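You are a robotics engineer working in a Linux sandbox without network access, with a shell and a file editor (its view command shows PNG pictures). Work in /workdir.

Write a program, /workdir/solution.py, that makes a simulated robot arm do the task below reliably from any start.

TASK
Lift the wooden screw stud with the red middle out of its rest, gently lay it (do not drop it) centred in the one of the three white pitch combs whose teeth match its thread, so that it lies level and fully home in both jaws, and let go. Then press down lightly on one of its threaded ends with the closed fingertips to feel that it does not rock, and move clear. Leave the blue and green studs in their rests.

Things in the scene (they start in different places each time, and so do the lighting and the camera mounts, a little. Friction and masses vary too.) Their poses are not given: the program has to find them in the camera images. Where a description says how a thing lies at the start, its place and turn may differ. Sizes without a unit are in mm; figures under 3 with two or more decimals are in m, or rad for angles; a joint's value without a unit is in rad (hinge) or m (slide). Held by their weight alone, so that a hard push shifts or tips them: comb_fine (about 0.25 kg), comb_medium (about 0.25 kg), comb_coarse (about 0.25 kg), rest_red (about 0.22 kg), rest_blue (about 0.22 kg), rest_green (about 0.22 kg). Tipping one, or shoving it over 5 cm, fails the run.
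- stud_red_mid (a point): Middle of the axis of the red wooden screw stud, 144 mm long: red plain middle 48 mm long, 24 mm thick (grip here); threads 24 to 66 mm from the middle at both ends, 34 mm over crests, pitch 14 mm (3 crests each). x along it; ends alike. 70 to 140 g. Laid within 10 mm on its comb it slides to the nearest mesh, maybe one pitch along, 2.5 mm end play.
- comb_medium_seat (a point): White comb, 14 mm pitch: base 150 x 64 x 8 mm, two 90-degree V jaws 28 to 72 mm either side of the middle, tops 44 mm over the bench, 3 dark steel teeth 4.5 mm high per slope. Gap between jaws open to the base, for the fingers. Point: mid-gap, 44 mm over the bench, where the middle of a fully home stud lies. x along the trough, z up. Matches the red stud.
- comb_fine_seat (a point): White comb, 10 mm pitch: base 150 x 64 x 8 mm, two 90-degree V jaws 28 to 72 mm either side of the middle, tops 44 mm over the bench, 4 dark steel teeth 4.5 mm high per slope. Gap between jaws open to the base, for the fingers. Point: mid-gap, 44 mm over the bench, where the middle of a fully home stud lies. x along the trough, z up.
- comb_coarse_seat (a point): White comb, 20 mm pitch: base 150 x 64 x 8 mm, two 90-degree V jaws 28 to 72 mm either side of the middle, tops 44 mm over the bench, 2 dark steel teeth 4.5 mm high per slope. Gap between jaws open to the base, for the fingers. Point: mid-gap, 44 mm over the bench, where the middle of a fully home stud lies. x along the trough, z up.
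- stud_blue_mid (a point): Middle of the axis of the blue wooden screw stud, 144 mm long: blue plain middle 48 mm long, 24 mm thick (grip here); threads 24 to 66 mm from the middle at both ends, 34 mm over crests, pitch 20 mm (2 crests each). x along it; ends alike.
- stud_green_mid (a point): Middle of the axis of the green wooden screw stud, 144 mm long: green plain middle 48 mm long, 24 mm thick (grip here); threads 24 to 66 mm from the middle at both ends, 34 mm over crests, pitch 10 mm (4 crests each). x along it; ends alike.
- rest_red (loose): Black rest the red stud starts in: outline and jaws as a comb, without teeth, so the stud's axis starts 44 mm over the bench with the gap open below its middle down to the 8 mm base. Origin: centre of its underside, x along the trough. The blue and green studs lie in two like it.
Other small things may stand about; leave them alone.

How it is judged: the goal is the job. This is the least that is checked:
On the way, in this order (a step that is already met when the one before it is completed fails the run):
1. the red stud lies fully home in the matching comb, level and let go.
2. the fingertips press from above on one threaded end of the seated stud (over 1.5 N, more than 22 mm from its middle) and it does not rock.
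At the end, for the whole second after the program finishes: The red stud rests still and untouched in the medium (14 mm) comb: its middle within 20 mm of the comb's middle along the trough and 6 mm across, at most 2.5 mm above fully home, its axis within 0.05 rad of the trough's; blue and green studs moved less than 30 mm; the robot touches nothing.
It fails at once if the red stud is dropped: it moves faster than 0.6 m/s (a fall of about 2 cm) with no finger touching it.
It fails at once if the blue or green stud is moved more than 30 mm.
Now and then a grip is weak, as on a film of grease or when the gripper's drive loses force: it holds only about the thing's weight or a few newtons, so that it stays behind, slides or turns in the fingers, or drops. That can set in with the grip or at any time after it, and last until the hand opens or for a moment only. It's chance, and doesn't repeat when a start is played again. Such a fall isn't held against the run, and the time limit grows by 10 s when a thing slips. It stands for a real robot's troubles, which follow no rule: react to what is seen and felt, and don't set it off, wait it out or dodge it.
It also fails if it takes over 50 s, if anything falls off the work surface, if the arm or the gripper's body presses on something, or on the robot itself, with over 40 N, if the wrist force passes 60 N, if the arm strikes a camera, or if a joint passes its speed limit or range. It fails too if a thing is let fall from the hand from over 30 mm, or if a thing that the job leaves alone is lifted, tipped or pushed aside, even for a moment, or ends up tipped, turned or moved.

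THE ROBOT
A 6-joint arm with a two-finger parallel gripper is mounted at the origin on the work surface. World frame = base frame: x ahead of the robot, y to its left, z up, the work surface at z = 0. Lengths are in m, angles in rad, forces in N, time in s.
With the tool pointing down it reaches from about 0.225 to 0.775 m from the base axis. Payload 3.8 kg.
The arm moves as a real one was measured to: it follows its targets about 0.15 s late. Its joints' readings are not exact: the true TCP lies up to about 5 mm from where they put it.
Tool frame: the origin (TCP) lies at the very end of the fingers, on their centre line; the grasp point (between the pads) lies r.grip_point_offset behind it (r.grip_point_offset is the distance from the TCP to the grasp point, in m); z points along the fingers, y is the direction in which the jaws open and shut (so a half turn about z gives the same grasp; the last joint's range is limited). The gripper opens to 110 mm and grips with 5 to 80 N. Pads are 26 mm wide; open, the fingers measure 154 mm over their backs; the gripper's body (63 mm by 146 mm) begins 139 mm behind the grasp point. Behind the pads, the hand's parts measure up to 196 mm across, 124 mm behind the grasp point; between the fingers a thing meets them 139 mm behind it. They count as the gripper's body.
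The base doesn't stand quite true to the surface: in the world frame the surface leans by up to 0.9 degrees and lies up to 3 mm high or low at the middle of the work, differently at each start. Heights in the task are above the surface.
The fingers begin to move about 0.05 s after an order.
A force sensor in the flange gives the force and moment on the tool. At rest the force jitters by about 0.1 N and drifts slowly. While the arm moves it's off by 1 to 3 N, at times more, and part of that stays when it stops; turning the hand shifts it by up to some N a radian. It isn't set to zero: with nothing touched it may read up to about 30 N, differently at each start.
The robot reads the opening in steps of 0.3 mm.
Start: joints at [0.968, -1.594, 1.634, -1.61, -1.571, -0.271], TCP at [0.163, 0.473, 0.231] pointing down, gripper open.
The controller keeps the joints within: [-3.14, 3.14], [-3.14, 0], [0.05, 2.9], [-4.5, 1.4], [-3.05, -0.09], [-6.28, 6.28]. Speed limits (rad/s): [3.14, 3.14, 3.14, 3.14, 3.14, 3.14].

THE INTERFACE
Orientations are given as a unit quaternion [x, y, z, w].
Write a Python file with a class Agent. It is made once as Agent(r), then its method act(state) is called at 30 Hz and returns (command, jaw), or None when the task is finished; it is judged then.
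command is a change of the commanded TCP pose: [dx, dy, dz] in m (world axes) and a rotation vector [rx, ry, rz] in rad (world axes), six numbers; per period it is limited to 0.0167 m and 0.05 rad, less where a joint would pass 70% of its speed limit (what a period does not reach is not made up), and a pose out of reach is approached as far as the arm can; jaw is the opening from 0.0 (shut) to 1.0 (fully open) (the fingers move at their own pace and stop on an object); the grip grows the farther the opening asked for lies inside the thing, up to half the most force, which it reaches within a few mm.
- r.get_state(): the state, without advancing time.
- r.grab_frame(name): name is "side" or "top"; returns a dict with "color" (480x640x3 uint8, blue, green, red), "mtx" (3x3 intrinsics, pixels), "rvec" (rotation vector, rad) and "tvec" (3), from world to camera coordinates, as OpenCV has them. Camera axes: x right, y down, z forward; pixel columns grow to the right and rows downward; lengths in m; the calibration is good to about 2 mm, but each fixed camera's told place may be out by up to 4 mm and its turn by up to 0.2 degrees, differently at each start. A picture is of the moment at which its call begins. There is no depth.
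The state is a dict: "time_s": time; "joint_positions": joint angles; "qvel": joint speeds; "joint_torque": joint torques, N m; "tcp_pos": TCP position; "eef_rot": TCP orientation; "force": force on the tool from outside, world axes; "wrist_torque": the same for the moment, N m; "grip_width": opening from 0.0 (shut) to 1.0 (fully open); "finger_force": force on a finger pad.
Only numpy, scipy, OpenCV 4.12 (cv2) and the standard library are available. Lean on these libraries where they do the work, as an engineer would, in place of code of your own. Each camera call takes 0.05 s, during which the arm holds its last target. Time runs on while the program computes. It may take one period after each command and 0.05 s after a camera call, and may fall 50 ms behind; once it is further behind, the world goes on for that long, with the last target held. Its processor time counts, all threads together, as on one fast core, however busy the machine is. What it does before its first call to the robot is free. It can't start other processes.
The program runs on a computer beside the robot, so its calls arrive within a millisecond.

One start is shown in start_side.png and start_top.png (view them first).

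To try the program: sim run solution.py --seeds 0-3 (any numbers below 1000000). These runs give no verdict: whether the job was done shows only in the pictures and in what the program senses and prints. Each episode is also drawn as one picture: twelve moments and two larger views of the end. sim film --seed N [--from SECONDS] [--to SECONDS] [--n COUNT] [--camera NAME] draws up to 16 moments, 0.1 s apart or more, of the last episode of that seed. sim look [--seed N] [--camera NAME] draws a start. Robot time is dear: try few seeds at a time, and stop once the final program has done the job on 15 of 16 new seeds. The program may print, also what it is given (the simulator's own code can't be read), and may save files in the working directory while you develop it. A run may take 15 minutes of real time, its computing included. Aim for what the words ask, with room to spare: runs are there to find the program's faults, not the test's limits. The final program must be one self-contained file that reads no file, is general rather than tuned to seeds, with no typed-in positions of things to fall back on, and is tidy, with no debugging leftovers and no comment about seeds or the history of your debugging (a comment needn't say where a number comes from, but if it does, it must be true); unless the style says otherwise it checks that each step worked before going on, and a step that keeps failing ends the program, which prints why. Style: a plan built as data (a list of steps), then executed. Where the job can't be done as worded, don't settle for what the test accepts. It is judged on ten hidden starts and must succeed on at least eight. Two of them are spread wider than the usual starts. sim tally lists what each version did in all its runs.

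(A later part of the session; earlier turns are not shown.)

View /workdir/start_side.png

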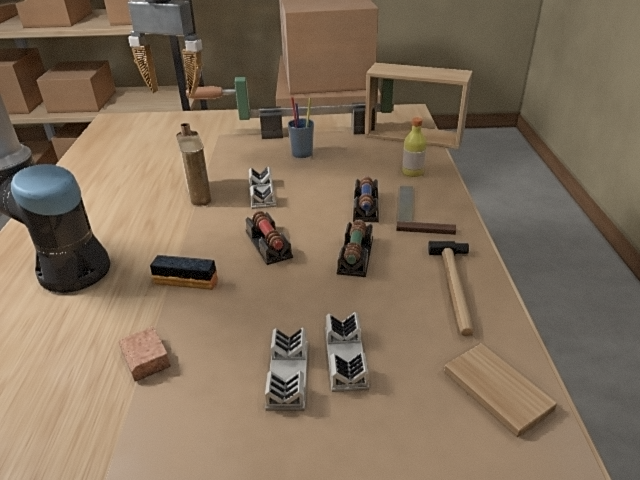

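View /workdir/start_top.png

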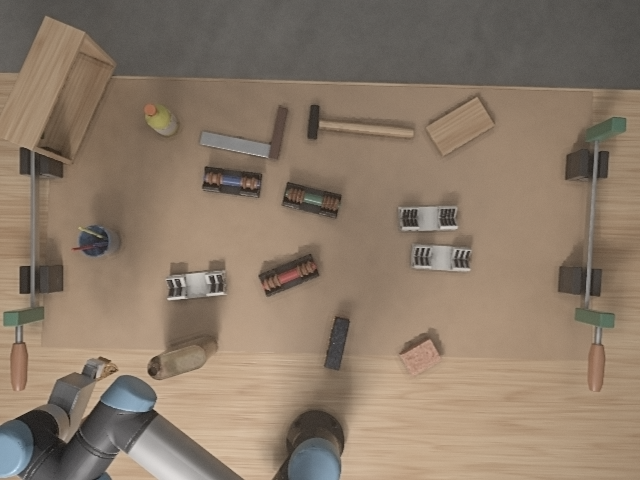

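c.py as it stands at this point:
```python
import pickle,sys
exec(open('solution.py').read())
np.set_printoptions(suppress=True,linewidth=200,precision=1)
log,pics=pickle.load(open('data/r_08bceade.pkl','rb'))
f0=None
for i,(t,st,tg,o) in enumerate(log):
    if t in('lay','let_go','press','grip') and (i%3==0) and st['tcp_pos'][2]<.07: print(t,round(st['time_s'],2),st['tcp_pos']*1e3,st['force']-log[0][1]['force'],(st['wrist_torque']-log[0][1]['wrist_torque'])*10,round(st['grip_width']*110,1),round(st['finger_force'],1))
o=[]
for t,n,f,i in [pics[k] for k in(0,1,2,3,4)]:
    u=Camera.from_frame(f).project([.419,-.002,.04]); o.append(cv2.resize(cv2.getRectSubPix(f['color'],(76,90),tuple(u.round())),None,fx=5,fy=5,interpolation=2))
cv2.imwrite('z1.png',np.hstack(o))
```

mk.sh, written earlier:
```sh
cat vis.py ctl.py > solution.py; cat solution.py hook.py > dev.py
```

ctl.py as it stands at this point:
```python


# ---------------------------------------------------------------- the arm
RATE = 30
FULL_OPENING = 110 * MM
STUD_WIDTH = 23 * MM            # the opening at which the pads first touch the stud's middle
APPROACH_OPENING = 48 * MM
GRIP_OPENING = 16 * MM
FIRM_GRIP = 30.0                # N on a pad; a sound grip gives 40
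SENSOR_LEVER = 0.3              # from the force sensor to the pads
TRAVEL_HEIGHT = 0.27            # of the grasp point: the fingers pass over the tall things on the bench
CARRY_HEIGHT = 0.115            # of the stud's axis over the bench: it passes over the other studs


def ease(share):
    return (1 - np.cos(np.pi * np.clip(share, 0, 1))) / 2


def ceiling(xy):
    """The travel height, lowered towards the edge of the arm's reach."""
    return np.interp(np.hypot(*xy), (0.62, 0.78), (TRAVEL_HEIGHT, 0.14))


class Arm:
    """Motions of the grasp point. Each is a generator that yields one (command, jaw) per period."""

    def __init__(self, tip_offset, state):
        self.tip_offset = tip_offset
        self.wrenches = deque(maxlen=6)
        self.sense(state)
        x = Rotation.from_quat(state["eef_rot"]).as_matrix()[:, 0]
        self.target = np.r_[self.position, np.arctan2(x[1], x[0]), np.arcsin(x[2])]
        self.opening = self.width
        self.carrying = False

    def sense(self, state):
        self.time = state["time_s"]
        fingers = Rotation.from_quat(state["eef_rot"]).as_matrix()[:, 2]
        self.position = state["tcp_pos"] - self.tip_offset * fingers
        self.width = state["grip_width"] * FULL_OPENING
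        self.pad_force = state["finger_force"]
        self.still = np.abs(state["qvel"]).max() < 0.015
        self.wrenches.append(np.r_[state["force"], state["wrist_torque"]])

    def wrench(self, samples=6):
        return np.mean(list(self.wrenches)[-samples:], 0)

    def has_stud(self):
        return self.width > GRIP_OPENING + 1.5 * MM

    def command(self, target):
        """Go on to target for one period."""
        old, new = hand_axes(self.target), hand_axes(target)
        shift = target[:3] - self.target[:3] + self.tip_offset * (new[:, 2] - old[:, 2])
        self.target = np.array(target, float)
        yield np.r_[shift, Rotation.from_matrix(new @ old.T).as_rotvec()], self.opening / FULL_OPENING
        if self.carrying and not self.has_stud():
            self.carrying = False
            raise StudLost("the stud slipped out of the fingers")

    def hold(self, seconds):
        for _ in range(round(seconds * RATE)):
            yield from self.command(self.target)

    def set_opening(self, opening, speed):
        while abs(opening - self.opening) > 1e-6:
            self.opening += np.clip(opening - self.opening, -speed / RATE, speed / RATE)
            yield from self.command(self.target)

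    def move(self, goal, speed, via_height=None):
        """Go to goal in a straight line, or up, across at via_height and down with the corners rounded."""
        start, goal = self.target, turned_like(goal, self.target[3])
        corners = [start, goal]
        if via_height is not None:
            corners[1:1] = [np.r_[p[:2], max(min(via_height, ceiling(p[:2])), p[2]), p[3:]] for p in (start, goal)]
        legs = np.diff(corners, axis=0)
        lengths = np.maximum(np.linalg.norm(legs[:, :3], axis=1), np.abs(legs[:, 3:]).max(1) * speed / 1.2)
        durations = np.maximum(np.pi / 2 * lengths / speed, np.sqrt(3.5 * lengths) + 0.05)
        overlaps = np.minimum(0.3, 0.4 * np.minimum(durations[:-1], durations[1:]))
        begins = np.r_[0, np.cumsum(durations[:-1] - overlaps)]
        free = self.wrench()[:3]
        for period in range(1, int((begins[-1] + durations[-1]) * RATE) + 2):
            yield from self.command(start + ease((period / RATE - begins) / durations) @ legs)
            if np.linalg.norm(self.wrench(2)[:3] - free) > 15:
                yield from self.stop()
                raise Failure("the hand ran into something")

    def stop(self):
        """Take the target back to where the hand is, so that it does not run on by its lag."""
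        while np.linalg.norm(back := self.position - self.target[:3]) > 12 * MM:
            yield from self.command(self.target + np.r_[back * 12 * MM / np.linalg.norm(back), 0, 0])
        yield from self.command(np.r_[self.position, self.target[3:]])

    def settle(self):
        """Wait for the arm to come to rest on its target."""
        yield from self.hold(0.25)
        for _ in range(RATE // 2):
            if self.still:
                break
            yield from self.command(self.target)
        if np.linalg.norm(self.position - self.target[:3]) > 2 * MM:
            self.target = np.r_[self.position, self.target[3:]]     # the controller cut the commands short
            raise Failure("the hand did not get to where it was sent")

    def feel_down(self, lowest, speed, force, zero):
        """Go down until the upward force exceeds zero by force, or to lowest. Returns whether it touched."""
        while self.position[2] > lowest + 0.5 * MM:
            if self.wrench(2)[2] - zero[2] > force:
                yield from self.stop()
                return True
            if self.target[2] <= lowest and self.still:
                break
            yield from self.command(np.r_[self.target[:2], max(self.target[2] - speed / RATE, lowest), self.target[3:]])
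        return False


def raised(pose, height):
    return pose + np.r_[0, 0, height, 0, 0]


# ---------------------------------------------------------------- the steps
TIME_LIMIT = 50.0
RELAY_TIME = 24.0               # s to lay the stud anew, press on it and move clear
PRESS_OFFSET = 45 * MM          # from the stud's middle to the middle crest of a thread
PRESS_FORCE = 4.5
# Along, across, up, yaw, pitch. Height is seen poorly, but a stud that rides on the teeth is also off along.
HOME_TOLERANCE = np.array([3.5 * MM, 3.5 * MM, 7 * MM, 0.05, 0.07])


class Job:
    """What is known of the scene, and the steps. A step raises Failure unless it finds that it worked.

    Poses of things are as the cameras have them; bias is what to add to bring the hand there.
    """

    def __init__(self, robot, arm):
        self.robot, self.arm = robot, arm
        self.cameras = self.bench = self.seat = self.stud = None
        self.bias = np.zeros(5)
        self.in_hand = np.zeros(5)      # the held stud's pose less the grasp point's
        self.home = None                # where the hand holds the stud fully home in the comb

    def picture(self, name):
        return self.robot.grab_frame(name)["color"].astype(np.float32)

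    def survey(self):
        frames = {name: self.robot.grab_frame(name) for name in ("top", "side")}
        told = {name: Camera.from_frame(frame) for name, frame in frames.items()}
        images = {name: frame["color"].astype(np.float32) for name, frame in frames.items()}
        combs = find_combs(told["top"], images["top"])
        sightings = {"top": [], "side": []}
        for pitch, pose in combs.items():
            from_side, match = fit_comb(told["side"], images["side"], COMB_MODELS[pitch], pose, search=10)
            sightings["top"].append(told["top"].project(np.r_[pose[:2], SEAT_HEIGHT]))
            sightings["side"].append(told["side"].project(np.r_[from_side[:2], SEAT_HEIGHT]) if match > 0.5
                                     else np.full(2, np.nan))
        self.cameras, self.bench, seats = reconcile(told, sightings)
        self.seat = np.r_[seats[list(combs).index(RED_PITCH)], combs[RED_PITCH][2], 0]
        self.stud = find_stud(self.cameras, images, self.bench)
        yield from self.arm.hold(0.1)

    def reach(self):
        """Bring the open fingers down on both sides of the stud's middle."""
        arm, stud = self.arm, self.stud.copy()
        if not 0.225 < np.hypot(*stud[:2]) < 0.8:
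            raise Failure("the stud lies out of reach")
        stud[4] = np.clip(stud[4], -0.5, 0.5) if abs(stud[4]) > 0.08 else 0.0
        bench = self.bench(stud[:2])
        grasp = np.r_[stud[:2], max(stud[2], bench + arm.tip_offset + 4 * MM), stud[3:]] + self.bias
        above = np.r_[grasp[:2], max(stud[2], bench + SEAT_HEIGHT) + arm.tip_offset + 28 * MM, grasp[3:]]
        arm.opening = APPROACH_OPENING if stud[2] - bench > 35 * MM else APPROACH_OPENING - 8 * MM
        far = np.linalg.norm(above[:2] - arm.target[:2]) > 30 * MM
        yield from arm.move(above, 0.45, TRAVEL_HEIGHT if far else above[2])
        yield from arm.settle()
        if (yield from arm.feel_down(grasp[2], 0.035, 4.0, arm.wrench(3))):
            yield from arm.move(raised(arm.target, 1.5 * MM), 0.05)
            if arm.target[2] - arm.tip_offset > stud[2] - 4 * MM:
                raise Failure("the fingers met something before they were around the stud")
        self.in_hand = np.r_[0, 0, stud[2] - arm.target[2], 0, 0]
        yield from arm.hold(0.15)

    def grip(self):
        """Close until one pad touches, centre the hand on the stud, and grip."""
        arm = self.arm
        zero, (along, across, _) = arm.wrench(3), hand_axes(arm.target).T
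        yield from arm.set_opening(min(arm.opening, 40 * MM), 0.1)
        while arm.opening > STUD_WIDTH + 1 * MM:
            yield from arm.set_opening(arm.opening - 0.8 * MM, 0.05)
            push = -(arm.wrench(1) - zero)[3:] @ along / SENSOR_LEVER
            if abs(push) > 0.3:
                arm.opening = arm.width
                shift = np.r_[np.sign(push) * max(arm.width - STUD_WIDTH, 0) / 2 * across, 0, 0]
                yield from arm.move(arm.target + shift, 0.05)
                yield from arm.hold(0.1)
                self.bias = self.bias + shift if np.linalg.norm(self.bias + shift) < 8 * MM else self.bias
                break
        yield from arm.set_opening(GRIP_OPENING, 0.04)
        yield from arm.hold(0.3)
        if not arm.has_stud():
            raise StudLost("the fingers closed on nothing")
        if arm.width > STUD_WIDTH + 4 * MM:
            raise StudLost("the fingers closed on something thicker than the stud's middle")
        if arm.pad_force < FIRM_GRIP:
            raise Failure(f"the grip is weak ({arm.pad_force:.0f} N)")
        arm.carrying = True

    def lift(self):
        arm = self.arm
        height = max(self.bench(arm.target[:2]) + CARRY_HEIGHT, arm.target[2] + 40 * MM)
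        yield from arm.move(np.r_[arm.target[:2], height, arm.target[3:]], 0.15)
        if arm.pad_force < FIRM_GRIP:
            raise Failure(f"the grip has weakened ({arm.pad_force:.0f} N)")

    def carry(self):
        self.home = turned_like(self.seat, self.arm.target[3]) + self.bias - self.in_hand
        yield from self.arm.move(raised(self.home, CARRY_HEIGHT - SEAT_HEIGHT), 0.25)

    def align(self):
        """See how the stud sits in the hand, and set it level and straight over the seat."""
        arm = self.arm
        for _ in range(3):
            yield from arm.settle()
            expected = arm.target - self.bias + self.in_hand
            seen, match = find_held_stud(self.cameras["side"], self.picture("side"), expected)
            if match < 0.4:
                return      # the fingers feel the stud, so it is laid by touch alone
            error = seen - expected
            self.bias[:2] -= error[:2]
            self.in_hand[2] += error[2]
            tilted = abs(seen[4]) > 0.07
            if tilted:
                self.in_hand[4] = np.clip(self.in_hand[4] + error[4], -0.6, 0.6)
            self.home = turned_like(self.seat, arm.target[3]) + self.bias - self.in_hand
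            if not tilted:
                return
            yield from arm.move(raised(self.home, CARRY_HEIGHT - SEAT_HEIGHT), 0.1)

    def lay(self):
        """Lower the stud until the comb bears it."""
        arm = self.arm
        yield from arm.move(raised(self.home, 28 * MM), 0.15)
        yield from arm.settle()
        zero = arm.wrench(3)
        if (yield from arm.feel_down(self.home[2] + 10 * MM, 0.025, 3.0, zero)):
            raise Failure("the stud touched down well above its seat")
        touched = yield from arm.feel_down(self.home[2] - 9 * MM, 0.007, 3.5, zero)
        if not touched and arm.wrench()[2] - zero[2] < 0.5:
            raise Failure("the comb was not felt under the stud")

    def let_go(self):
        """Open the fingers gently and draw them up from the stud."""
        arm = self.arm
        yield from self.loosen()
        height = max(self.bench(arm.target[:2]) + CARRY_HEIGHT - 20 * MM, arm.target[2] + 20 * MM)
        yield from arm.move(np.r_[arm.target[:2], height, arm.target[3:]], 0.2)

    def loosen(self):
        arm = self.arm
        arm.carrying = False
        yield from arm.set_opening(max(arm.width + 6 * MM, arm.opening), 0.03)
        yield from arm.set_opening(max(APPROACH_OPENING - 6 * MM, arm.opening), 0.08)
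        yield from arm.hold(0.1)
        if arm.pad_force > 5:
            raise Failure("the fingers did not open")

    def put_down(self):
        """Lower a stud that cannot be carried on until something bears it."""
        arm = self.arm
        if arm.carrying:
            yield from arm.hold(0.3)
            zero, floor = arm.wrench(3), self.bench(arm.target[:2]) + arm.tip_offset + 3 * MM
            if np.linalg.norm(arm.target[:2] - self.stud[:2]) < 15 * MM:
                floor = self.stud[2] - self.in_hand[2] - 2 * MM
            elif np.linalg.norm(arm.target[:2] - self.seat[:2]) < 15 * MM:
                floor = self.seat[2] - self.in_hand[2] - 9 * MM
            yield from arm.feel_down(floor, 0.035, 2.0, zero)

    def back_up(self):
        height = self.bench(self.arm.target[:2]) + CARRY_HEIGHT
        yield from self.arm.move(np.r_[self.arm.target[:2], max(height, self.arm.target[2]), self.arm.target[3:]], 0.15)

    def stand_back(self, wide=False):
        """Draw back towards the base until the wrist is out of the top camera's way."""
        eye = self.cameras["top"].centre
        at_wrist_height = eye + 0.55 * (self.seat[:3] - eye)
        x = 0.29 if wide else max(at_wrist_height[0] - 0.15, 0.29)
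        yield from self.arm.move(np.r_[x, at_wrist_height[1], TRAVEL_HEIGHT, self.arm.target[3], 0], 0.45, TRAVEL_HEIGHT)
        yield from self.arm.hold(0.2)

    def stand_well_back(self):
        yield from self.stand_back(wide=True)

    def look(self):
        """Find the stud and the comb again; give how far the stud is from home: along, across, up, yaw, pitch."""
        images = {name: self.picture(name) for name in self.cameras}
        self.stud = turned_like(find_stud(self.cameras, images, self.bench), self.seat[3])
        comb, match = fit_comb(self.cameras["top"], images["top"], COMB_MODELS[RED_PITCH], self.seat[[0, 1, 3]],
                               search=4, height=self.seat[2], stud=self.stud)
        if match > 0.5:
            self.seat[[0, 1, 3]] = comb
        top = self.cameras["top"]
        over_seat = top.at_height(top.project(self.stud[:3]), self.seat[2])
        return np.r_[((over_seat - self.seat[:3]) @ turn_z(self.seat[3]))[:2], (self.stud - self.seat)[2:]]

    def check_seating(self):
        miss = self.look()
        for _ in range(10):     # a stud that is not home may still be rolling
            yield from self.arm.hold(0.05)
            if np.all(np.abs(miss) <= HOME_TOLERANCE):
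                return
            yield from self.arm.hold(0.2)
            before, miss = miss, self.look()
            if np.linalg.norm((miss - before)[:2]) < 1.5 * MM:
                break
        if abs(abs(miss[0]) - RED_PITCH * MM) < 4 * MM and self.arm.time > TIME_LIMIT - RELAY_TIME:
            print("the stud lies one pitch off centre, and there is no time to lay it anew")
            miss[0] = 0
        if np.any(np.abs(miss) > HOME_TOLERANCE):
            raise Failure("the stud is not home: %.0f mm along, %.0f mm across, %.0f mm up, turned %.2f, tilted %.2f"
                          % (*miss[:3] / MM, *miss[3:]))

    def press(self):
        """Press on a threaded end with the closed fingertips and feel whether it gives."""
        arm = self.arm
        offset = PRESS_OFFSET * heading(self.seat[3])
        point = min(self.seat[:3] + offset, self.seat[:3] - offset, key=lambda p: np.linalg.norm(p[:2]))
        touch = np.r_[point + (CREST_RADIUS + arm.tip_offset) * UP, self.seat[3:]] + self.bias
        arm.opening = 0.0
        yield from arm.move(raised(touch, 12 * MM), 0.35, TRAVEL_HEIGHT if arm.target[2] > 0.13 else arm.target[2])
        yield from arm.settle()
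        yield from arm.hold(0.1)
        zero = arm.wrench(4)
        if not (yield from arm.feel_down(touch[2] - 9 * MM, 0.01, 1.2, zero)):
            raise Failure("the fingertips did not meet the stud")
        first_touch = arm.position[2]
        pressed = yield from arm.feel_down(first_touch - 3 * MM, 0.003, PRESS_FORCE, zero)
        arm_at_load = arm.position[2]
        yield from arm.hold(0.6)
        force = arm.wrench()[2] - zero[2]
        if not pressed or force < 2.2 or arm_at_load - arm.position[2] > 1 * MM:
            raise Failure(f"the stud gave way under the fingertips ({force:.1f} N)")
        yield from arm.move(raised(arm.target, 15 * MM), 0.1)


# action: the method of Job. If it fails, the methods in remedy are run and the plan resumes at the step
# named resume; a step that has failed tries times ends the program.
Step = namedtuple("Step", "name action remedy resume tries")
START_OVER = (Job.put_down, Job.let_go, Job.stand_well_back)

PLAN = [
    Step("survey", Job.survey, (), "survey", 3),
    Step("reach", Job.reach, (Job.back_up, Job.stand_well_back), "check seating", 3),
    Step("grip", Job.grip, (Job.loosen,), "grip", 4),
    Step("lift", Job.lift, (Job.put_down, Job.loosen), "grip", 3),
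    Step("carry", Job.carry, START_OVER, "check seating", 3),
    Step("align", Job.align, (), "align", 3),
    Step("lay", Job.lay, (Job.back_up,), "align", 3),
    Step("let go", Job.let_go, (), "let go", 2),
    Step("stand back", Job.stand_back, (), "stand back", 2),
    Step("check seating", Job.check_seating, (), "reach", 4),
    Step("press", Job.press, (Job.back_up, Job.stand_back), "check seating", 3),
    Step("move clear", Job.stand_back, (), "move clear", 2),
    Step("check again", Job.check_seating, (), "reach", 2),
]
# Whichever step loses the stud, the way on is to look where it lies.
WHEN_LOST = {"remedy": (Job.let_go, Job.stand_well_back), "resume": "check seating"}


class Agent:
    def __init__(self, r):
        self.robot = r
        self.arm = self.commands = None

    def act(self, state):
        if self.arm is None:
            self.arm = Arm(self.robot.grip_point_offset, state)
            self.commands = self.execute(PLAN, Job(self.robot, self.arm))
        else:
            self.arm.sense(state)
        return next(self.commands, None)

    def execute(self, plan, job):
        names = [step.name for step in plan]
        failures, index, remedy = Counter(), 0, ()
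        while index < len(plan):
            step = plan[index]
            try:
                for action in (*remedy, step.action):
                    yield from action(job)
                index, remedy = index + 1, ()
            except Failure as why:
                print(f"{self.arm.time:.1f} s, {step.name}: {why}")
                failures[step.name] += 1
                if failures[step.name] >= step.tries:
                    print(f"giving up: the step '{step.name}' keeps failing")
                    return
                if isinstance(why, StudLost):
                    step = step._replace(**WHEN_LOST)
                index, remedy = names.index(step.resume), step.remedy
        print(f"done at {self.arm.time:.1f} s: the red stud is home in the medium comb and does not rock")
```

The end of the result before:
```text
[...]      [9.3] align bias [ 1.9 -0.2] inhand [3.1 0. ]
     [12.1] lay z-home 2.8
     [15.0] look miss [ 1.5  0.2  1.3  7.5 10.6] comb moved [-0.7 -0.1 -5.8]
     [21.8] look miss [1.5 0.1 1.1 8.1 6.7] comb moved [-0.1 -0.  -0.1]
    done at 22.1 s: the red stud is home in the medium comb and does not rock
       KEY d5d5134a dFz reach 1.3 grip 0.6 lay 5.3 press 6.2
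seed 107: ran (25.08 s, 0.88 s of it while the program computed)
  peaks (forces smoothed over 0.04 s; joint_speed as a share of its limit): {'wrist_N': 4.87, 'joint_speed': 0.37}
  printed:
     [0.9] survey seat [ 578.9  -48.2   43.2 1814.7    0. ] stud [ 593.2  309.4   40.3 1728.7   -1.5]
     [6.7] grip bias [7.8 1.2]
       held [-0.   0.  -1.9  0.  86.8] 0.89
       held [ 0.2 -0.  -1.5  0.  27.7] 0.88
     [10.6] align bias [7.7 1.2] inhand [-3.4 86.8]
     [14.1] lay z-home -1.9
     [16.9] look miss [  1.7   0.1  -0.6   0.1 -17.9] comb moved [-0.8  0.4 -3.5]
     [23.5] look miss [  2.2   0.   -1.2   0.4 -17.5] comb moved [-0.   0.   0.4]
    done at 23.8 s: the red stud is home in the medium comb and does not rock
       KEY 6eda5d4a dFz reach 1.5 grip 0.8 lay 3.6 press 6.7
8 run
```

```bash
cd /workdir; cat > c.py <<'E'
import pickle,sys
exec(open('solution.py').read())
np.set_printoptions(suppress=True,linewidth=200,precision=2)
log,pics=pickle.load(open('data/r_33798ae7.pkl','rb'))
q=np.array([l[1]['qvel'] for l in log]); print(np.abs(q).max(0),[log[i][0] for i in np.abs(q).argmax(0)])
log,pics=pickle.load(open('data/r_6eda5d4a.pkl','rb'))
for i,(t,st,tg,o) in enumerate(log):
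    if t in('lay','let_go') and (i%2==0) and st['tcp_pos'][2]<.034 or t in('lift','carry') and i%15==0: print(t,round(st['time_s'],2),st['tcp_pos']*1e3,st['force']-log[0][1]['force'],(st['wrist_torque']-log[0][1]['wrist_torque']),round(st['grip_width']*110,1),round(st['finger_force'],1))
o=[]
for t,n,f,i in [pics[k] for k in(2,3,5)]:
    u=Camera.from_frame(f).project([.579,-.048,.08]); o.append(cv2.resize(cv2.getRectSubPix(f['color'],(90,120),tuple(u.round())),None,fx=5,fy=5,interpolation=2))
cv2.imwrite('z1.png',np.hstack(o))
E
python3 c.py
```

View /workdir/z1.png

```text
[0.99 0.85 0.75 0.82 0.01 2.02] ['reach', 'stand_back', 'stand_back', 'reach', 'grip', 'reach']
lift 6.78 [600.79 310.62  21.79] [ 1.16  1.37 -1.39] [-0.12  0.07 -0.19] 20.9 40.0
lift 7.28 [601.07 310.69  73.71] [ 0.83  1.41 -1.07] [-0.1   0.08 -0.18] 20.9 40.0
carry 7.78 [600.55 302.9   94.62] [ 1.53  1.91 -1.45] [-0.01  0.08 -0.21] 20.9 40.0
carry 8.28 [597.94 231.61  94.86] [ 0.63  1.41 -1.43] [-0.05  0.08 -0.22] 20.9 40.0
carry 8.78 [593.38 113.64  95.04] [ 1.48  1.21 -1.31] [-0.14  0.09 -0.19] 20.9 40.0
carry 9.28 [588.86   4.28  95.16] [ 0.67  1.59 -1.87] [-0.22  0.1  -0.22] 20.9 40.0
lay 12.95 [586.04 -45.3   33.72] [ 1.31  1.13 -1.2 ] [-0.39  0.04 -0.18] 20.9 40.0
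lay 13.02 [586.04 -45.3   33.26] [ 1.17  1.47 -1.02] [-0.41  0.05 -0.2 ] 20.9 40.0
lay 13.08 [586.04 -45.29  32.79] [ 0.98  1.25 -0.82] [-0.41  0.07 -0.18] 20.9 40.0
lay 13.15 [586.04 -45.29  32.33] [ 1.26  1.31 -0.84] [-0.41  0.04 -0.19] 20.9 40.0
lay 13.22 [586.05 -45.3   31.87] [ 1.36  1.45 -0.82] [-0.41  0.06 -0.21] 20.9 40.0
lay 13.28 [586.04 -45.3   31.4 ] [ 1.33  1.79 -0.8 ] [-0.4   0.06 -0.21] 20.9 40.0
lay 13.35 [586.04 -45.29  30.93] [ 1.11  1.43 -0.58] [-0.4   0.04 -0.21] 20.9 40.0
lay 13.42 [586.04 -45.3   30.46] [ 0.77  1.3  -0.33] [-0.4   0.06 -0.2 ] 20.9 40.0
lay 13.48 [586.04 -45.3   30.  ] [ 0.83  1.18 -0.62] [-0.42  0.05 -0.21] 20.9 40.0
lay 13.55 [586.05 -45.3   29.53] [ 0.86  1.4  -0.72] [-0.44  0.03 -0.2 ] 20.9 40.0
lay 13.62 [586.1  -45.34  29.1 ] [ 1.42  0.74 -0.48] [-0.49 -0.07 -0.18] 20.9 40.0
lay 13.68 [586.15 -45.38  28.68] [1.44 0.38 0.12] [-0.58 -0.11 -0.16] 20.9 40.0
lay 13.75 [586.16 -45.39  28.22] [ 1.5   0.75 -0.15] [-0.55 -0.11 -0.19] 20.9 40.0
lay 13.82 [586.17 -45.42  27.77] [1.9  0.52 0.27] [-0.65 -0.08 -0.18] 20.9 40.0
lay 13.88 [586.18 -45.47  27.33] [1.56 0.12 0.51] [-0.74 -0.05 -0.19] 20.9 40.0
lay 13.95 [586.19 -45.49  26.88] [1.82 0.06 0.86] [-0.76 -0.   -0.19] 20.9 40.0
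lay 14.02 [586.21 -45.52  26.46] [1.46 0.2  1.38] [-0.79  0.04 -0.2 ] 20.9 40.0
lay 14.08 [586.24 -45.53  26.05] [1.17 0.16 2.37] [-0.76  0.12 -0.2 ] 20.9 40.0
let_go 14.15 [586.25 -45.53  25.71] [1.11 0.69 2.35] [-0.68  0.07 -0.2 ] 20.9 40.0
let_go 14.22 [586.27 -45.58  25.87] [0.98 0.99 1.8 ] [-0.63  0.17 -0.21] 20.9 40.0
let_go 14.28 [586.28 -45.62  26.04] [0.78 0.96 1.64] [-0.61  0.16 -0.2 ] 20.9 40.0
let_go 14.35 [586.29 -45.63  26.09] [1.   1.03 0.22] [-0.55  0.04 -0.18] 21.5 15.5
let_go 14.42 [586.21 -45.56  26.03] [ 1.    1.05 -0.57] [-0.41  0.03 -0.19] 23.0 2.4
let_go 14.48 [586.2  -45.52  26.01] [1.24 1.1  0.17] [-0.35  0.05 -0.2 ] 24.8 0.0
let_go 14.55 [586.23 -45.52  26.04] [1.06 1.37 0.2 ] [-0.37  0.05 -0.2 ] 27.2 0.0
let_go 14.62 [586.23 -45.52  26.04] [1.03 1.36 0.21] [-0.37  0.04 -0.21] 31.4 0.0
let_go 14.68 [586.23 -45.53  26.05] [1.36 1.44 0.24] [-0.38  0.05 -0.2 ] 36.7 0.0
let_go 14.75 [586.23 -45.53  26.05] [1.06 1.46 0.26] [-0.35  0.05 -0.19] 40.6 0.0
let_go 14.82 [586.23 -45.53  26.05] [0.87 1.36 0.14] [-0.37  0.05 -0.2 ] 41.5 0.0
let_go 14.88 [586.14 -45.49  26.31] [ 0.76  1.41 -0.05] [-0.36  0.04 -0.21] 41.8 0.0
let_go 14.95 [586.01 -45.46  28.32] [ 0.72  1.82 -0.92] [-0.38  0.02 -0.19] 42.1 0.0
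let_go 15.02 [585.96 -45.45  33.38] [ 2.05  2.35 -1.47] [-0.4   0.03 -0.21] 42.1 0.0
```

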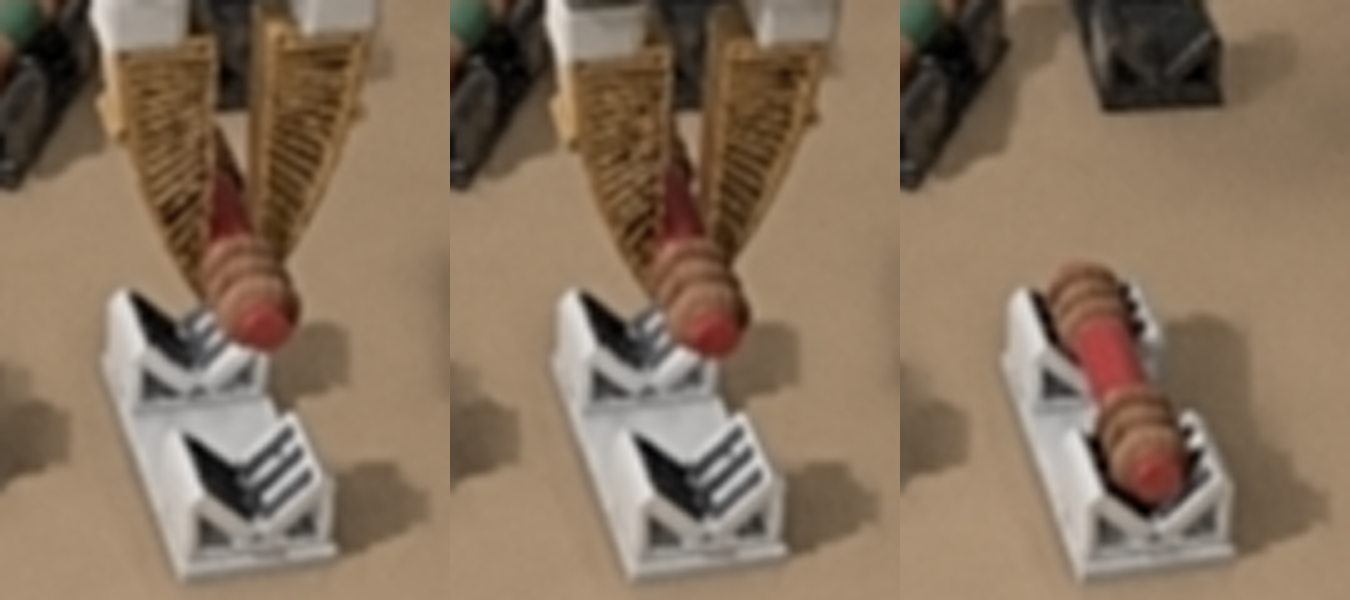

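```bash
cd /workdir; python3 - <<'E'
s=open('ctl.py').read()
def rep(a,b):
    global s
    assert a in s,a
    s=s.replace(a,b)
rep("APPROACH_OPENING = 48 * MM\n","APPROACH_OPENING = 54 * MM\nNARROW_OPENING = 42 * MM        # for letting go, and for a stud that lies low between other things\n")
rep("else APPROACH_OPENING - 8 * MM","else NARROW_OPENING")
rep("max(APPROACH_OPENING - 6 * MM, arm.opening)","max(NARROW_OPENING, arm.opening)")
rep("        yield from arm.set_opening(min(arm.opening, 40 * MM), 0.1)\n","")
rep("                self.bias = self.bias + shift if np.linalg.norm(self.bias + shift) < 8 * MM else self.bias\n","                if np.linalg.norm(self.bias + shift) < 13 * MM:\n                    self.bias += shift\n")
rep("speed / 1.2)","speed / TURN_SPEED)")
rep("SENSOR_LEVER =","TRAVEL_SPEED = 0.4\nTURN_SPEED = 0.8\nSENSOR_LEVER =")
rep("0.45, TRAVEL_HEIGHT","TRAVEL_SPEED, TRAVEL_HEIGHT")
rep("0.35, TRAVEL_HEIGHT if","TRAVEL_SPEED, TRAVEL_HEIGHT if")
rep("abs(seen[4]) > 0.07","abs(seen[4]) > 0.13       # shading makes a level stud look tilted by less")
a=s.index("    def settle("); b=s.index("    def feel_down")
s=s[:a]+'''    def settle(self):
        """Wait for the arm to come to rest on its target, making up commands that were cut short."""
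        goal = self.target
        for _ in range(3):
            yield from self.hold(0.25)
            for _ in range(RATE // 2):
                if self.still:
                    break
                yield from self.command(self.target)
            reached = turned_like(self.pose, goal[3])
            if np.all(np.abs(reached - goal) < [1.5 * MM, 1.5 * MM, 1.5 * MM, 0.01, 0.01]):
                return
            self.target = reached
            yield from self.move(goal, 0.1)
        raise Failure("the hand does not get to where it is sent")

'''+s[b:]
rep('''        x = Rotation.from_quat(state["eef_rot"]).as_matrix()[:, 0]
        self.target = np.r_[self.position, np.arctan2(x[1], x[0]), np.arcsin(x[2])]
''','''        self.target = self.pose
''')
rep('''        fingers = Rotation.from_quat(state["eef_rot"]).as_matrix()[:, 2]
        self.position = state["tcp_pos"] - self.tip_offset * fingers
''','''        x, _, fingers = Rotation.from_quat(state["eef_rot"]).as_matrix().T
        self.position = state["tcp_pos"] - self.tip_offset * fingers
        self.pose = np.r_[self.position, np.arctan2(x[1], x[0]), np.arcsin(x[2])]
''')
rep('''        """Lower the stud until the comb bears it."""''','''        """Lower the stud until the comb bears it, then ease the grip so that it beds level in both jaws."""''')
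rep('''        touched = yield from arm.feel_down(self.home[2] - 9 * MM, 0.007, 3.5, zero)
        if not touched and arm.wrench()[2] - zero[2] < 0.5:
            raise Failure("the comb was not felt under the stud")
''','''        lowest = self.home[2] - 9 * MM
        if (yield from arm.feel_down(lowest, 0.007, 3.0, zero)):
            yield from arm.set_opening(EASED_OPENING, 0.03)
            yield from arm.hold(0.25)
            yield from arm.feel_down(max(lowest, arm.position[2] - 9 * MM), 0.005, 4.0, zero)
        elif arm.wrench()[2] - zero[2] < 0.5:     # a greasy grip slides, but the comb still takes the weight
            raise Failure("the comb was not felt under the stud")
''')
rep("GRIP_OPENING = 16 * MM\n","GRIP_OPENING = 16 * MM\nEASED_OPENING = 22.2 * MM\n")
open('ctl.py','w').write(s)
E
sh mk.sh
cat dev.py - > fb.py <<'E'
_once=[1]; _c=PLAN[1].action
def _f(j):
    if _once: _once.pop(); j.stud[4]=.09
    yield from _c(j)
PLAN[1]=PLAN[1]._replace(action=_f)
E
sim run fb.py --seeds 9;  python3 - <<'E'
import pickle,numpy as np
np.set_printoptions(suppress=True,linewidth=200,precision=2)
log,pics=pickle.load(open('data/r_1f02f6c1.pkl','rb'))
for i,(t,st,tg,o) in enumerate(log):
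    if t in('lay','let_go') and (i%2==0) and st['tcp_pos'][2]<.036: print(t,round(st['time_s'],2),st['tcp_pos']*1e3,st['force']-log[0][1]['force'],(st['wrist_torque']-log[0][1]['wrist_torque']),round(st['grip_width']*110,1),round(st['finger_force'],1))
E
```

```text
seed 9: ran (25.42 s, 0.91 s of it while the program computed)
  peaks (forces smoothed over 0.04 s; joint_speed as a share of its limit): {'wrist_N': 5.39, 'joint_speed': 0.41}
  printed:
     [0.9] survey seat [ 648.   251.7   44.  1779.2    0. ] stud [ 586.6   89.7   44.3 1871.9    5.2]
     [7.8] grip bias [3.1 1. ]
       held [-0.1  0.   1.5  0.  70.7] 0.83
     [10.0] align bias [3.3 1. ] inhand [1.5 0. ]
     [14.1] lay z-home 0.5
     [16.8] look miss [-0.3 -0.1 -1.1  7.  12.7] comb moved [ 0.1 -0.6 -8.1]
     [23.9] look miss [-0.5 -0.  -0.4  8.5 15.8] comb moved [ 0.  -0.  -0.1]
    done at 24.1 s: the red stud is home in the medium comb and does not rock
       KEY 1f02f6c1 dFz reach 1.4 grip 0.9 lay 4.2 press 6.2
seed 9 drawn, picture: /workdir/pics/film_40_9.png
1 run
lay 11.56 [651.16 252.61  34.98] [ 0.04  0.72 -1.54] [-0.09 -0.07  0.09] 20.9 40.0
lay 11.62 [651.12 252.61  34.04] [-0.28  0.5  -1.37] [-0.09 -0.07  0.09] 20.9 40.0
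lay 11.69 [651.15 252.61  33.65] [-0.23  0.72 -1.08] [-0.08 -0.07  0.12] 20.9 40.0
lay 11.76 [651.19 252.62  33.35] [-0.18  0.91 -1.47] [-0.1  -0.07  0.11] 20.9 40.0
lay 11.82 [651.19 252.63  32.96] [-0.56  0.77 -1.29] [-0.09 -0.07  0.12] 20.9 40.0
lay 11.89 [651.19 252.64  32.53] [-0.45  0.75 -0.65] [-0.02 -0.01  0.1 ] 20.9 40.0
lay 11.96 [651.17 252.68  32.08] [-0.39  1.02 -0.53] [0.05 0.06 0.12] 20.9 40.0
lay 12.03 [651.15 252.72  31.64] [-0.49  0.94 -0.35] [0.13 0.1  0.12] 20.9 40.0
lay 12.09 [651.16 252.74  31.18] [-0.96  1.26 -0.67] [0.11 0.08 0.12] 20.9 40.0
lay 12.16 [651.16 252.74  30.71] [-0.82  1.38 -0.6 ] [0.11 0.08 0.11] 20.9 40.0
lay 12.22 [651.15 252.74  30.24] [-0.36  1.21 -0.34] [0.13 0.11 0.13] 20.9 40.0
lay 12.29 [651.17 252.77  29.81] [-0.4   1.83 -0.12] [0.23 0.1  0.12] 20.9 40.0
lay 12.36 [651.2  252.81  29.38] [-0.45  1.99  0.63] [0.3  0.06 0.1 ] 20.9 40.0
lay 12.43 [651.22 252.83  28.94] [-0.62  1.79  0.76] [0.32 0.06 0.1 ] 20.9 40.0
lay 12.49 [651.24 252.84  28.51] [-0.86  1.73  1.6 ] [0.33 0.15 0.13] 20.9 40.0
lay 12.56 [651.26 252.84  28.11] [-0.54  1.43  1.74] [0.29 0.19 0.12] 20.9 40.0
lay 12.62 [651.29 252.83  27.7 ] [-0.74  1.63  2.18] [0.2  0.21 0.13] 20.9 40.0
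lay 12.69 [651.27 252.85  27.61] [-0.56  1.04  2.27] [0.2  0.21 0.14] 20.9 40.0
lay 12.76 [651.28 252.92  27.85] [-1.11  0.87  1.71] [0.17 0.23 0.13] 20.9 40.0
lay 12.82 [651.29 252.94  27.97] [-1.01  1.19  1.46] [0.15 0.16 0.12] 21.2 30.4
lay 12.89 [651.26 252.91  27.95] [-0.36  0.85  0.07] [ 0.02 -0.01  0.1 ] 22.1 9.0
lay 12.96 [651.24 252.88  27.9 ] [-0.06  1.01  0.19] [ 0.02 -0.03  0.1 ] 22.4 6.7
lay 13.03 [651.24 252.88  27.89] [-0.42  0.74  0.14] [-0.   -0.03  0.12] 22.4 6.2
lay 13.09 [651.24 252.88  27.89] [-0.13  0.7  -0.14] [-0.   -0.03  0.11] 22.4 6.2
lay 13.16 [651.24 252.88  27.89] [-0.45  0.8   0.09] [ 0.02 -0.03  0.09] 22.4 6.1
lay 13.22 [651.24 252.87  27.84] [-0.39  0.47 -0.13] [-0.02 -0.01  0.11] 22.4 6.1
lay 13.29 [651.25 252.85  27.65] [-0.54  0.56  0.08] [-0.06 -0.01  0.1 ] 22.4 6.1
lay 13.36 [651.26 252.82  27.39] [-0.57  0.45  0.08] [-0.12 -0.01  0.11] 22.4 6.1
lay 13.43 [651.27 252.81  27.08] [-0.79  0.47  0.42] [-0.14 -0.01  0.1 ] 22.4 6.1
lay 13.49 [651.27 252.79  26.76] [-0.57  0.04  0.19] [-0.17 -0.02  0.1 ] 22.4 6.1
lay 13.56 [651.28 252.78  26.44] [-0.43  0.33  0.1 ] [-0.19 -0.02  0.11] 22.4 6.1
lay 13.62 [651.29 252.78  26.13] [-0.61  0.22  0.42] [-0.2  -0.01  0.13] 22.4 6.1
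lay 13.69 [651.29 252.78  25.8 ] [-0.33  0.17  0.2 ] [-0.21  0.01  0.11] 22.4 6.1
lay 13.76 [651.3  252.77  25.48] [-0.41  0.28  0.22] [-0.22  0.02  0.12] 22.4 6.1
lay 13.82 [651.31 252.76  25.16] [-0.63  0.    0.44] [-0.23  0.03  0.11] 22.4 6.1
lay 13.89 [651.32 252.77  24.84] [-0.49 -0.16  0.77] [-0.25  0.05  0.13] 22.4 6.1
lay 13.96 [651.32 252.76  24.52] [-0.55 -0.25  0.97] [-0.26  0.1   0.11] 22.4 6.1
lay 14.03 [651.34 252.75  24.26] [-1.52 -0.27  3.19] [-0.36  0.35  0.1 ] 22.4 6.2
let_go 14.09 [651.37 252.76  24.07] [-2.25 -0.37  4.4 ] [-0.42  0.6   0.1 ] 22.4 6.2
let_go 14.16 [651.36 252.72  24.08] [-1.76 -0.18  2.69] [-0.34  0.48  0.1 ] 22.7 4.1
let_go 14.22 [651.33 252.72  24.11] [-0.22  0.8  -0.34] [-0.14  0.03  0.11] 23.9 0.1
let_go 14.29 [651.35 252.75  24.12] [ 0.02  0.7  -0.56] [-0.11 -0.06  0.1 ] 26.0 0.0
let_go 14.36 [651.36 252.76  24.15] [ 0.44  0.69 -0.4 ] [-0.09 -0.07  0.09] 27.5 0.0
let_go 14.43 [651.35 252.76  24.16] [-0.07  0.76 -0.56] [-0.09 -0.06  0.09] 30.8 0.0
let_go 14.49 [651.35 252.76  24.16] [-0.01  0.76 -0.37] [-0.1  -0.07  0.08] 35.5 0.0
let_go 14.56 [651.35 252.76  24.16] [ 0.15  0.83 -0.57] [-0.12 -0.07  0.11] 40.0 0.0
let_go 14.62 [651.35 252.76  24.16] [-0.    0.86 -0.54] [-0.09 -0.06  0.1 ] 41.5 0.0
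let_go 14.69 [651.33 252.76  24.2 ] [ 0.19  0.62 -0.59] [-0.09 -0.07  0.09] 41.8 0.0
let_go 14.76 [651.2  252.73  25.07] [-0.12  0.76 -1.45] [-0.1  -0.08  0.09] 42.1 0.0
let_go 14.82 [651.07 252.71  28.51] [-0.55  0.96 -1.49] [-0.11 -0.08  0.1 ] 42.1 0.0
let_go 14.89 [651.1  252.7   35.18] [-0.04  1.08 -1.27] [-0.1  -0.07  0.09] 42.1 0.0
```

```bash
cd /workdir; python3 - <<'E'
s=open('ctl.py').read()
def rep(a,b):
    global s
    assert a in s,a
    s=s.replace(a,b)
rep('''        yield from arm.move(np.r_[arm.target[:2], height, arm.target[3:]], 0.15)
        if arm.pad_force < FIRM_GRIP:
            raise Failure(f"the grip has weakened ({arm.pad_force:.0f} N)")
''','''        for command in arm.move(at_height(arm.target, height), 0.15):
            yield command
            if arm.has_stud() and arm.pad_force < FIRM_GRIP:
                raise Failure(f"the grip has weakened ({arm.pad_force:.0f} N)")
''')
rep('''def raised(pose, height):
    return pose + np.r_[0, 0, height, 0, 0]


''','')
rep('''def ease(share):''','''def raised(pose, rise):
    return pose + np.r_[0, 0, rise, 0, 0]


def at_height(pose, z):
    return np.r_[pose[:2], z, pose[3:]]


def ease(share):''')
rep("np.r_[p[:2], max(min(via_height, ceiling(p[:2])), p[2]), p[3:]]","at_height(p, max(min(via_height, ceiling(p[:2])), p[2]))")
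rep("np.r_[self.target[:2], max(self.target[2] - speed / RATE, lowest), self.target[3:]]","at_height(self.target, max(self.target[2] - speed / RATE, lowest))")
rep("np.r_[stud[:2], max(stud[2], bench + arm.tip_offset + 4 * MM), stud[3:]]","at_height(stud, max(stud[2], bench + arm.tip_offset + 4 * MM))")
rep("np.r_[grasp[:2], max(stud[2], bench + SEAT_HEIGHT) + arm.tip_offset + 28 * MM, grasp[3:]]","at_height(grasp, max(stud[2], bench + SEAT_HEIGHT) + arm.tip_offset + 28 * MM)")
rep("np.r_[arm.target[:2], height, arm.target[3:]]","at_height(arm.target, height)")
rep("np.r_[self.arm.target[:2], max(height, self.arm.target[2]), self.arm.target[3:]]","at_height(self.arm.target, max(height, self.arm.target[2]))")
open('ctl.py','w').write(s)
E
sh mk.sh; sim run dev.py --seeds 200-211 | grep -v drawn
```

```text
seed 200: ran (25.77 s, 0.92 s of it while the program computed)
  peaks (forces smoothed over 0.04 s; joint_speed as a share of its limit): {'wrist_N': 4.9, 'joint_speed': 0.4}
  printed:
     [0.9] survey seat [ 684.9 -212.    47.3 1507.5    0. ] stud [ 571.4 -202.4   46.  1761.4  -25. ]
     [8.8] grip bias [4.4 0.8]
       held [-0.3  0.1 -1.9  0.  34.6] 0.91
     [10.6] align bias [4.7 0.8] inhand [-1.9  0. ]
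     [14.7] lay z-home -1.6
     [17.5] look miss [ 0.8  0.2 -0.1  5.5 -4.5] comb moved [-0.1 -0.3  3.5]
     [24.2] look miss [ 0.5  0.3  0.3  6.1 -1.9] comb moved [ 0.  -0.1 -1.5]
    done at 24.5 s: the red stud is home in the medium comb and does not rock
       KEY db4f5a56 dFz reach 1.9 grip 1.4 lay 6.3 press 5.8
seed 201: ran (29.5 s, 0.93 s of it while the program computed)
  peaks (forces smoothed over 0.04 s; joint_speed as a share of its limit): {'wrist_N': 4.84, 'joint_speed': 0.32}
  printed:
     [0.9] survey seat [ 567.6 -111.6   42.8 1592.7    0. ] stud [ 579.1  107.    46.7 1539.3    8.1]
    7.8 s, grip: the grip is weak (7 N)
     [9.8] grip bias [ 2.1 -0.1]
       held [  0.6  -0.   -9.9   0.  166.3] 0.82
       held [  0.   -0.   -5.3   0.  121.5] 0.74
     [12.9] align bias [ 1.5 -0.1] inhand [-15.2 166.3]
     [18.2] lay z-home -8.4
     [20.9] look miss [ 1.1 -0.2  0.8  2.6 -6.7] comb moved [-0.8  2.5  1.4]
     [27.9] look miss [ 1.1 -0.4  0.9  5.9 -4.1] comb moved [-0.2 -0.1 -2.6]
    done at 28.2 s: the red stud is home in the medium comb and does not rock
       KEY 6546d517 dFz reach 1.4 grip 0.8 lay 2.7 press 5.5
seed 202: ran (27.02 s, 0.94 s of it while the program computed)
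  peaks (forces smoothed over 0.04 s; joint_speed as a share of its limit): {'wrist_N': 5.93, 'joint_speed': 0.35}
  printed:
     [0.9] survey seat [ 415.9  220.6   46.9 1743.9    0. ] stud [ 574.9  -64.5   45.3 1522.2   -1.5]
     [8.3] grip bias [ 2.4 -0.1]
       held [ 1.6  0.2 -4.9  0.  65. ] 0.88
     [11.4] align bias [ 0.8 -0.3] inhand [-4.9  0. ]
     [16.1] lay z-home -5.8
     [18.7] look miss [-1.  -0.1 -0.3  2.6 -2. ] comb moved [  0.   -1.1 -11.7]
     [25.4] look miss [-1.  -0.1 -0.7  1.2  4.6] comb moved [-0.   0.2 -0.8]
    done at 25.7 s: the red stud is home in the medium comb and does not rock
       KEY e5d2e620 dFz reach 1.5 grip 0.9 lay 8.0 press 6.2
seed 203: ran (25.76 s, 1.01 s of it while the program computed)
  peaks (forces smoothed over 0.04 s; joint_speed as a share of its limit): {'wrist_N': 5.78, 'joint_speed': 0.36}
  printed:
     [1.0] survey seat [ 531.7   33.3   44.4 1541.8    0. ] stud [ 647.7 -120.9   45.4 1758.8  -19.7]
     [8.6] grip bias [2.8 0.5]
       held [-1.5 -0.  -0.6  0.  49.5] 0.92
     [10.9] align bias [4.3 0.5] inhand [-0.6  0. ]
     [15.2] lay z-home -2.2
     [17.8] look miss [-0.2  1.5  0.9  1.6 -4.8] comb moved [ 1.  -0.2  0.7]
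     [24.2] look miss [-0.2  1.5  1.1  2.2 -2.6] comb moved [-0.  -0.1 -0. ]
    done at 24.5 s: the red stud is home in the medium comb and does not rock
       KEY f4a745b6 dFz reach 1.5 grip 0.7 lay 7.4 press 6.4
seed 204: ran (27.96 s, 1.01 s of it while the program computed)
  peaks (forces smoothed over 0.04 s; joint_speed as a share of its limit): {'wrist_N': 5.14, 'joint_speed': 0.3}
  printed:
     [0.9] survey seat [ 649.7 -242.4   43.7 1453.7    0. ] stud [ 574.2  -88.6   44.9 1184.2    3.4]
    8.1 s, grip: the grip is weak (28 N)
     [10.1] grip bias [0. 0.]
       held [ -0.9   0.2  -8.1   0.  112.2] 0.89
     [12.2] align bias [ 0.9 -0.2] inhand [-8.1  0. ]
     [16.6] lay z-home -8.3
     [19.5] look miss [ 0.7 -0.  -0.1  5.5 -7.3] comb moved [-0.5 -0.4 -1.8]
     [26.3] look miss [  0.4  -0.1  -0.1   6.8 -11. ] comb moved [-0.  -0.  -0.3]
    done at 26.7 s: the red stud is home in the medium comb and does not rock
       KEY d7ce1e85 dFz reach 1.6 grip 0.8 lay 3.6 press 6.1
seed 205: ran (24.41 s, 0.96 s of it while the program computed)
  peaks (forces smoothed over 0.04 s; joint_speed as a share of its limit): {'wrist_N': 6.17, 'joint_speed': 0.47}
  printed:
     [0.9] survey seat [ 606.4  247.8   45.3 1368.3    0. ] stud [ 444.4  181.4   44.7 1840.4   11.2]
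     [7.2] grip bias [4.7 1.3]
       held [ 1.1 -0.1 -1.   0.   9. ] 0.86
     [9.4] align bias [3.6 1.4] inhand [-1.  0.]
     [13.4] lay z-home -0.3
     [16.1] look miss [-0.1  1.1  0.9  6.8 22.1] comb moved [ 0.6  0.9 -4.2]
     [22.8] look miss [-0.1  1.1  1.1 10.6 26.9] comb moved [ 0.  -0.  -0.3]
    done at 23.1 s: the red stud is home in the medium comb and does not rock
       KEY fc6ec73c dFz reach 1.4 grip 0.9 lay 7.7 press 6.5
seed 206: ran (38.56 s, 1.26 s of it while the program computed)
  peaks (forces smoothed over 0.04 s; joint_speed as a share of its limit): {'wrist_N': 9.22, 'joint_speed': 0.42}
  printed:
     [0.9] survey seat [ 444.9 -309.9   42.5 1755.1    0. ] stud [ 617.5  334.4   47.3 2175.4   -6.9]
     [7.3] grip bias [4.7 3.2]
       held [ 1.   0.2  4.9  0.  30.5] 0.82
     [12.5] align bias [3.7 3.1] inhand [4.9 0. ]
     [15.4] lay z-home 7.7
     [18.1] look miss [ 11.2   0.5   0.3   4.2 -27.8] comb moved [ 1.4 -3.8  4.5]
     [18.6] look miss [ 12.    0.2  -0.2   5.5 -29.2] comb moved [-0.3 -0.4 -2.2]
    18.6 s, check seating: the stud is not home: 12 mm along, 0 mm across, -0 mm up, turned 0.01, tilted -0.03
    21.9 s, reach: the fingers met something before they were around the stud
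     [24.1] look miss [ 11.2   0.5   0.2   5.6 -29.1] comb moved [ 0.   0.5 -1.2]
     [24.6] look miss [ 11.6   0.3   0.2   7.  -26.7] comb moved [-0.2 -0.2 -1.6]
    24.6 s, check seating: the stud is not home: 12 mm along, 0 mm across, 0 mm up, turned 0.01, tilted -0.03
     [30.0] grip bias [3.7 3.1]
       held [-0.3 -0.1  1.9  0.  24.9] 0.81
     [31.2] align bias [4.  3.1] inhand [-11.9   0. ]
    32.8 s, lay: the stud touched down well above its seat
       held [-0.1 -0.  -0.3  0.  30.2] 0.82
     [33.5] align bias [4.1 3.1] inhand [-12.2   0. ]
    34.9 s, lay: the stud touched down well above its seat
       held [-0.  -0.  -0.1  0.  31.8] 0.82
     [35.7] align bias [4.1 3.1] inhand [-12.3   0. ]
    37.3 s, lay: the stud touched down well above its seat
    giving up: the step 'lay' keeps failing
       KEY 6f69a672 dFz reach 10.3 grip 2.0 lay 5.6
seed 207: ran (28.12 s, 0.97 s of it while the program computed)
  peaks (forces smoothed over 0.04 s; joint_speed as a share of its limit): {'wrist_N': 5.18, 'joint_speed': 0.43}
  printed:
     [0.9] survey seat [ 491.1  286.8   45.5 1458.8    0. ] stud [ 408.  -240.2   47.1 1288.8  -22.1]
     [8.5] grip bias [ 5.4 -1.6]
       held [-0.7 -0.  -4.5  0.  49.1] 0.92
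     [12.9] align bias [ 6.1 -1.6] inhand [-4.5  0. ]
     [17.4] lay z-home -4.3
     [20.1] look miss [-1.3 -0.1 -0.6  4.7  7.5] comb moved [ 0.  -0.7 -7.5]
     [26.5] look miss [-1.3 -0.1 -0.6  5.1  5.8] comb moved [-0.   0.  -0.1]
    done at 26.8 s: the red stud is home in the medium comb and does not rock
       KEY 7fe9ef98 dFz reach 1.0 grip 1.1 lay 6.5 press 6.7
seed 208: ran (25.92 s, 0.97 s of it while the program computed)
  peaks (forces smoothed over 0.04 s; joint_speed as a share of its limit): {'wrist_N': 5.19, 'joint_speed': 0.37}
  printed:
     [0.9] survey seat [ 552.7 -343.8   41.9 1792.1    0. ] stud [ 547.6 -136.    43.4 1528.7   -8.4]
     [8.5] grip bias [ 2.4 -0.1]
       held [ 0.9 -0.  -2.   0.  45.4] 0.88
     [10.8] align bias [ 1.5 -0.1] inhand [-2.  0.]
     [15.1] lay z-home -1.9
     [17.8] look miss [  0.7   0.    0.5   0.8 -15.1] comb moved [-0.6 -0.6 -0.7]
     [24.3] look miss [  0.6  -0.1   0.5   0.4 -14.9] comb moved [-0.1 -0.  -0.1]
    done at 24.6 s: the red stud is home in the medium comb and does not rock
       KEY 512a0a7b dFz reach 1.3 grip 1.0 lay 5.5 press 6.9
seed 209: ran (24.31 s, 0.86 s of it while the program computed)
  peaks (forces smoothed over 0.04 s; joint_speed as a share of its limit): {'wrist_N': 6.81, 'joint_speed': 0.33}
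  printed:
     [0.8] survey seat [ 433.1   47.4   48.6 1673.8    0. ] stud [ 549.6  261.5   45.8 1629.1   -0.1]
     [7.1] grip bias [0. 0.]
       held [ 0.1  0.   2.3  0.  -3.2] 0.77
     [9.7] align bias [-0.1 -0. ] inhand [2.3 0. ]
     [13.7] lay z-home 0.2
     [16.2] look miss [-1.8 -0.1 -0.5 -2.5 -5. ] comb moved [-1.2  3.4 -4.5]
     [22.7] look miss [-1.8 -0.  -0.8 -3.2 -3.1] comb moved [ 0.1  0.  -0.1]
    done at 23.0 s: the red stud is home in the medium comb and does not rock
       KEY 0ad2d38e dFz reach 1.3 grip 0.6 lay 8.1 press 6.6
seed 210: ran (24.97 s, 0.98 s of it while the program computed)
  peaks (forces smoothed over 0.04 s; joint_speed as a share of its limit): {'wrist_N': 6.13, 'joint_speed': 0.29}
  printed:
     [0.9] survey seat [ 423.2   88.2   46.6 1550.4    0. ] stud [ 555.7  132.6   47.1 1023.3   11.2]
     [7.4] grip bias [0. 0.]
       held [ -2.7  -0.3  -5.7   0.  109.7] 0.87
     [9.4] align bias [2.7 0.3] inhand [-5.7  0. ]
     [14.2] lay z-home -5.5
     [16.7] look miss [ 1.3  0.7  0.3  4.6 -2.1] comb moved [-0.   0.3 -0.2]
     [23.3] look miss [1.5 0.8 0.  3.6 0.2] comb moved [ 0.   0.  -0.2]
    done at 23.7 s: the red stud is home in the medium comb and does not rock
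       KEY a7ed2671 dFz reach 1.4 grip 0.6 lay 7.8 press 6.4
seed 211: ran (25.13 s, 0.92 s of it while the program computed)
  peaks (forces smoothed over 0.04 s; joint_speed as a share of its limit): {'wrist_N': 5.74, 'joint_speed': 0.36}
  printed:
     [0.8] survey seat [ 628.9  -32.2   44.6 1600.9    0. ] stud [607.4 170.   47.2 851.4   4.6]
     [7.6] grip bias [ 2.1 -1.9]
       held [-4.8  0.5  0.9  0.  30. ] 0.87
     [10.2] align bias [ 7.  -2.3] inhand [0.9 0. ]
     [14.0] lay z-home 1.5
     [16.7] look miss [  1.5  -0.3   0.1   1.2 -14.2] comb moved [  0.5   0.2 -11.9]
     [23.5] look miss [  1.3  -0.3   0.1   1.2 -18.4] comb moved [0.  0.  0.2]
    done at 23.8 s: the red stud is home in the medium comb and does not rock
       KEY cc1ecbf6 dFz reach 1.7 grip 0.8 lay 7.1 press 6.2
12 run
```

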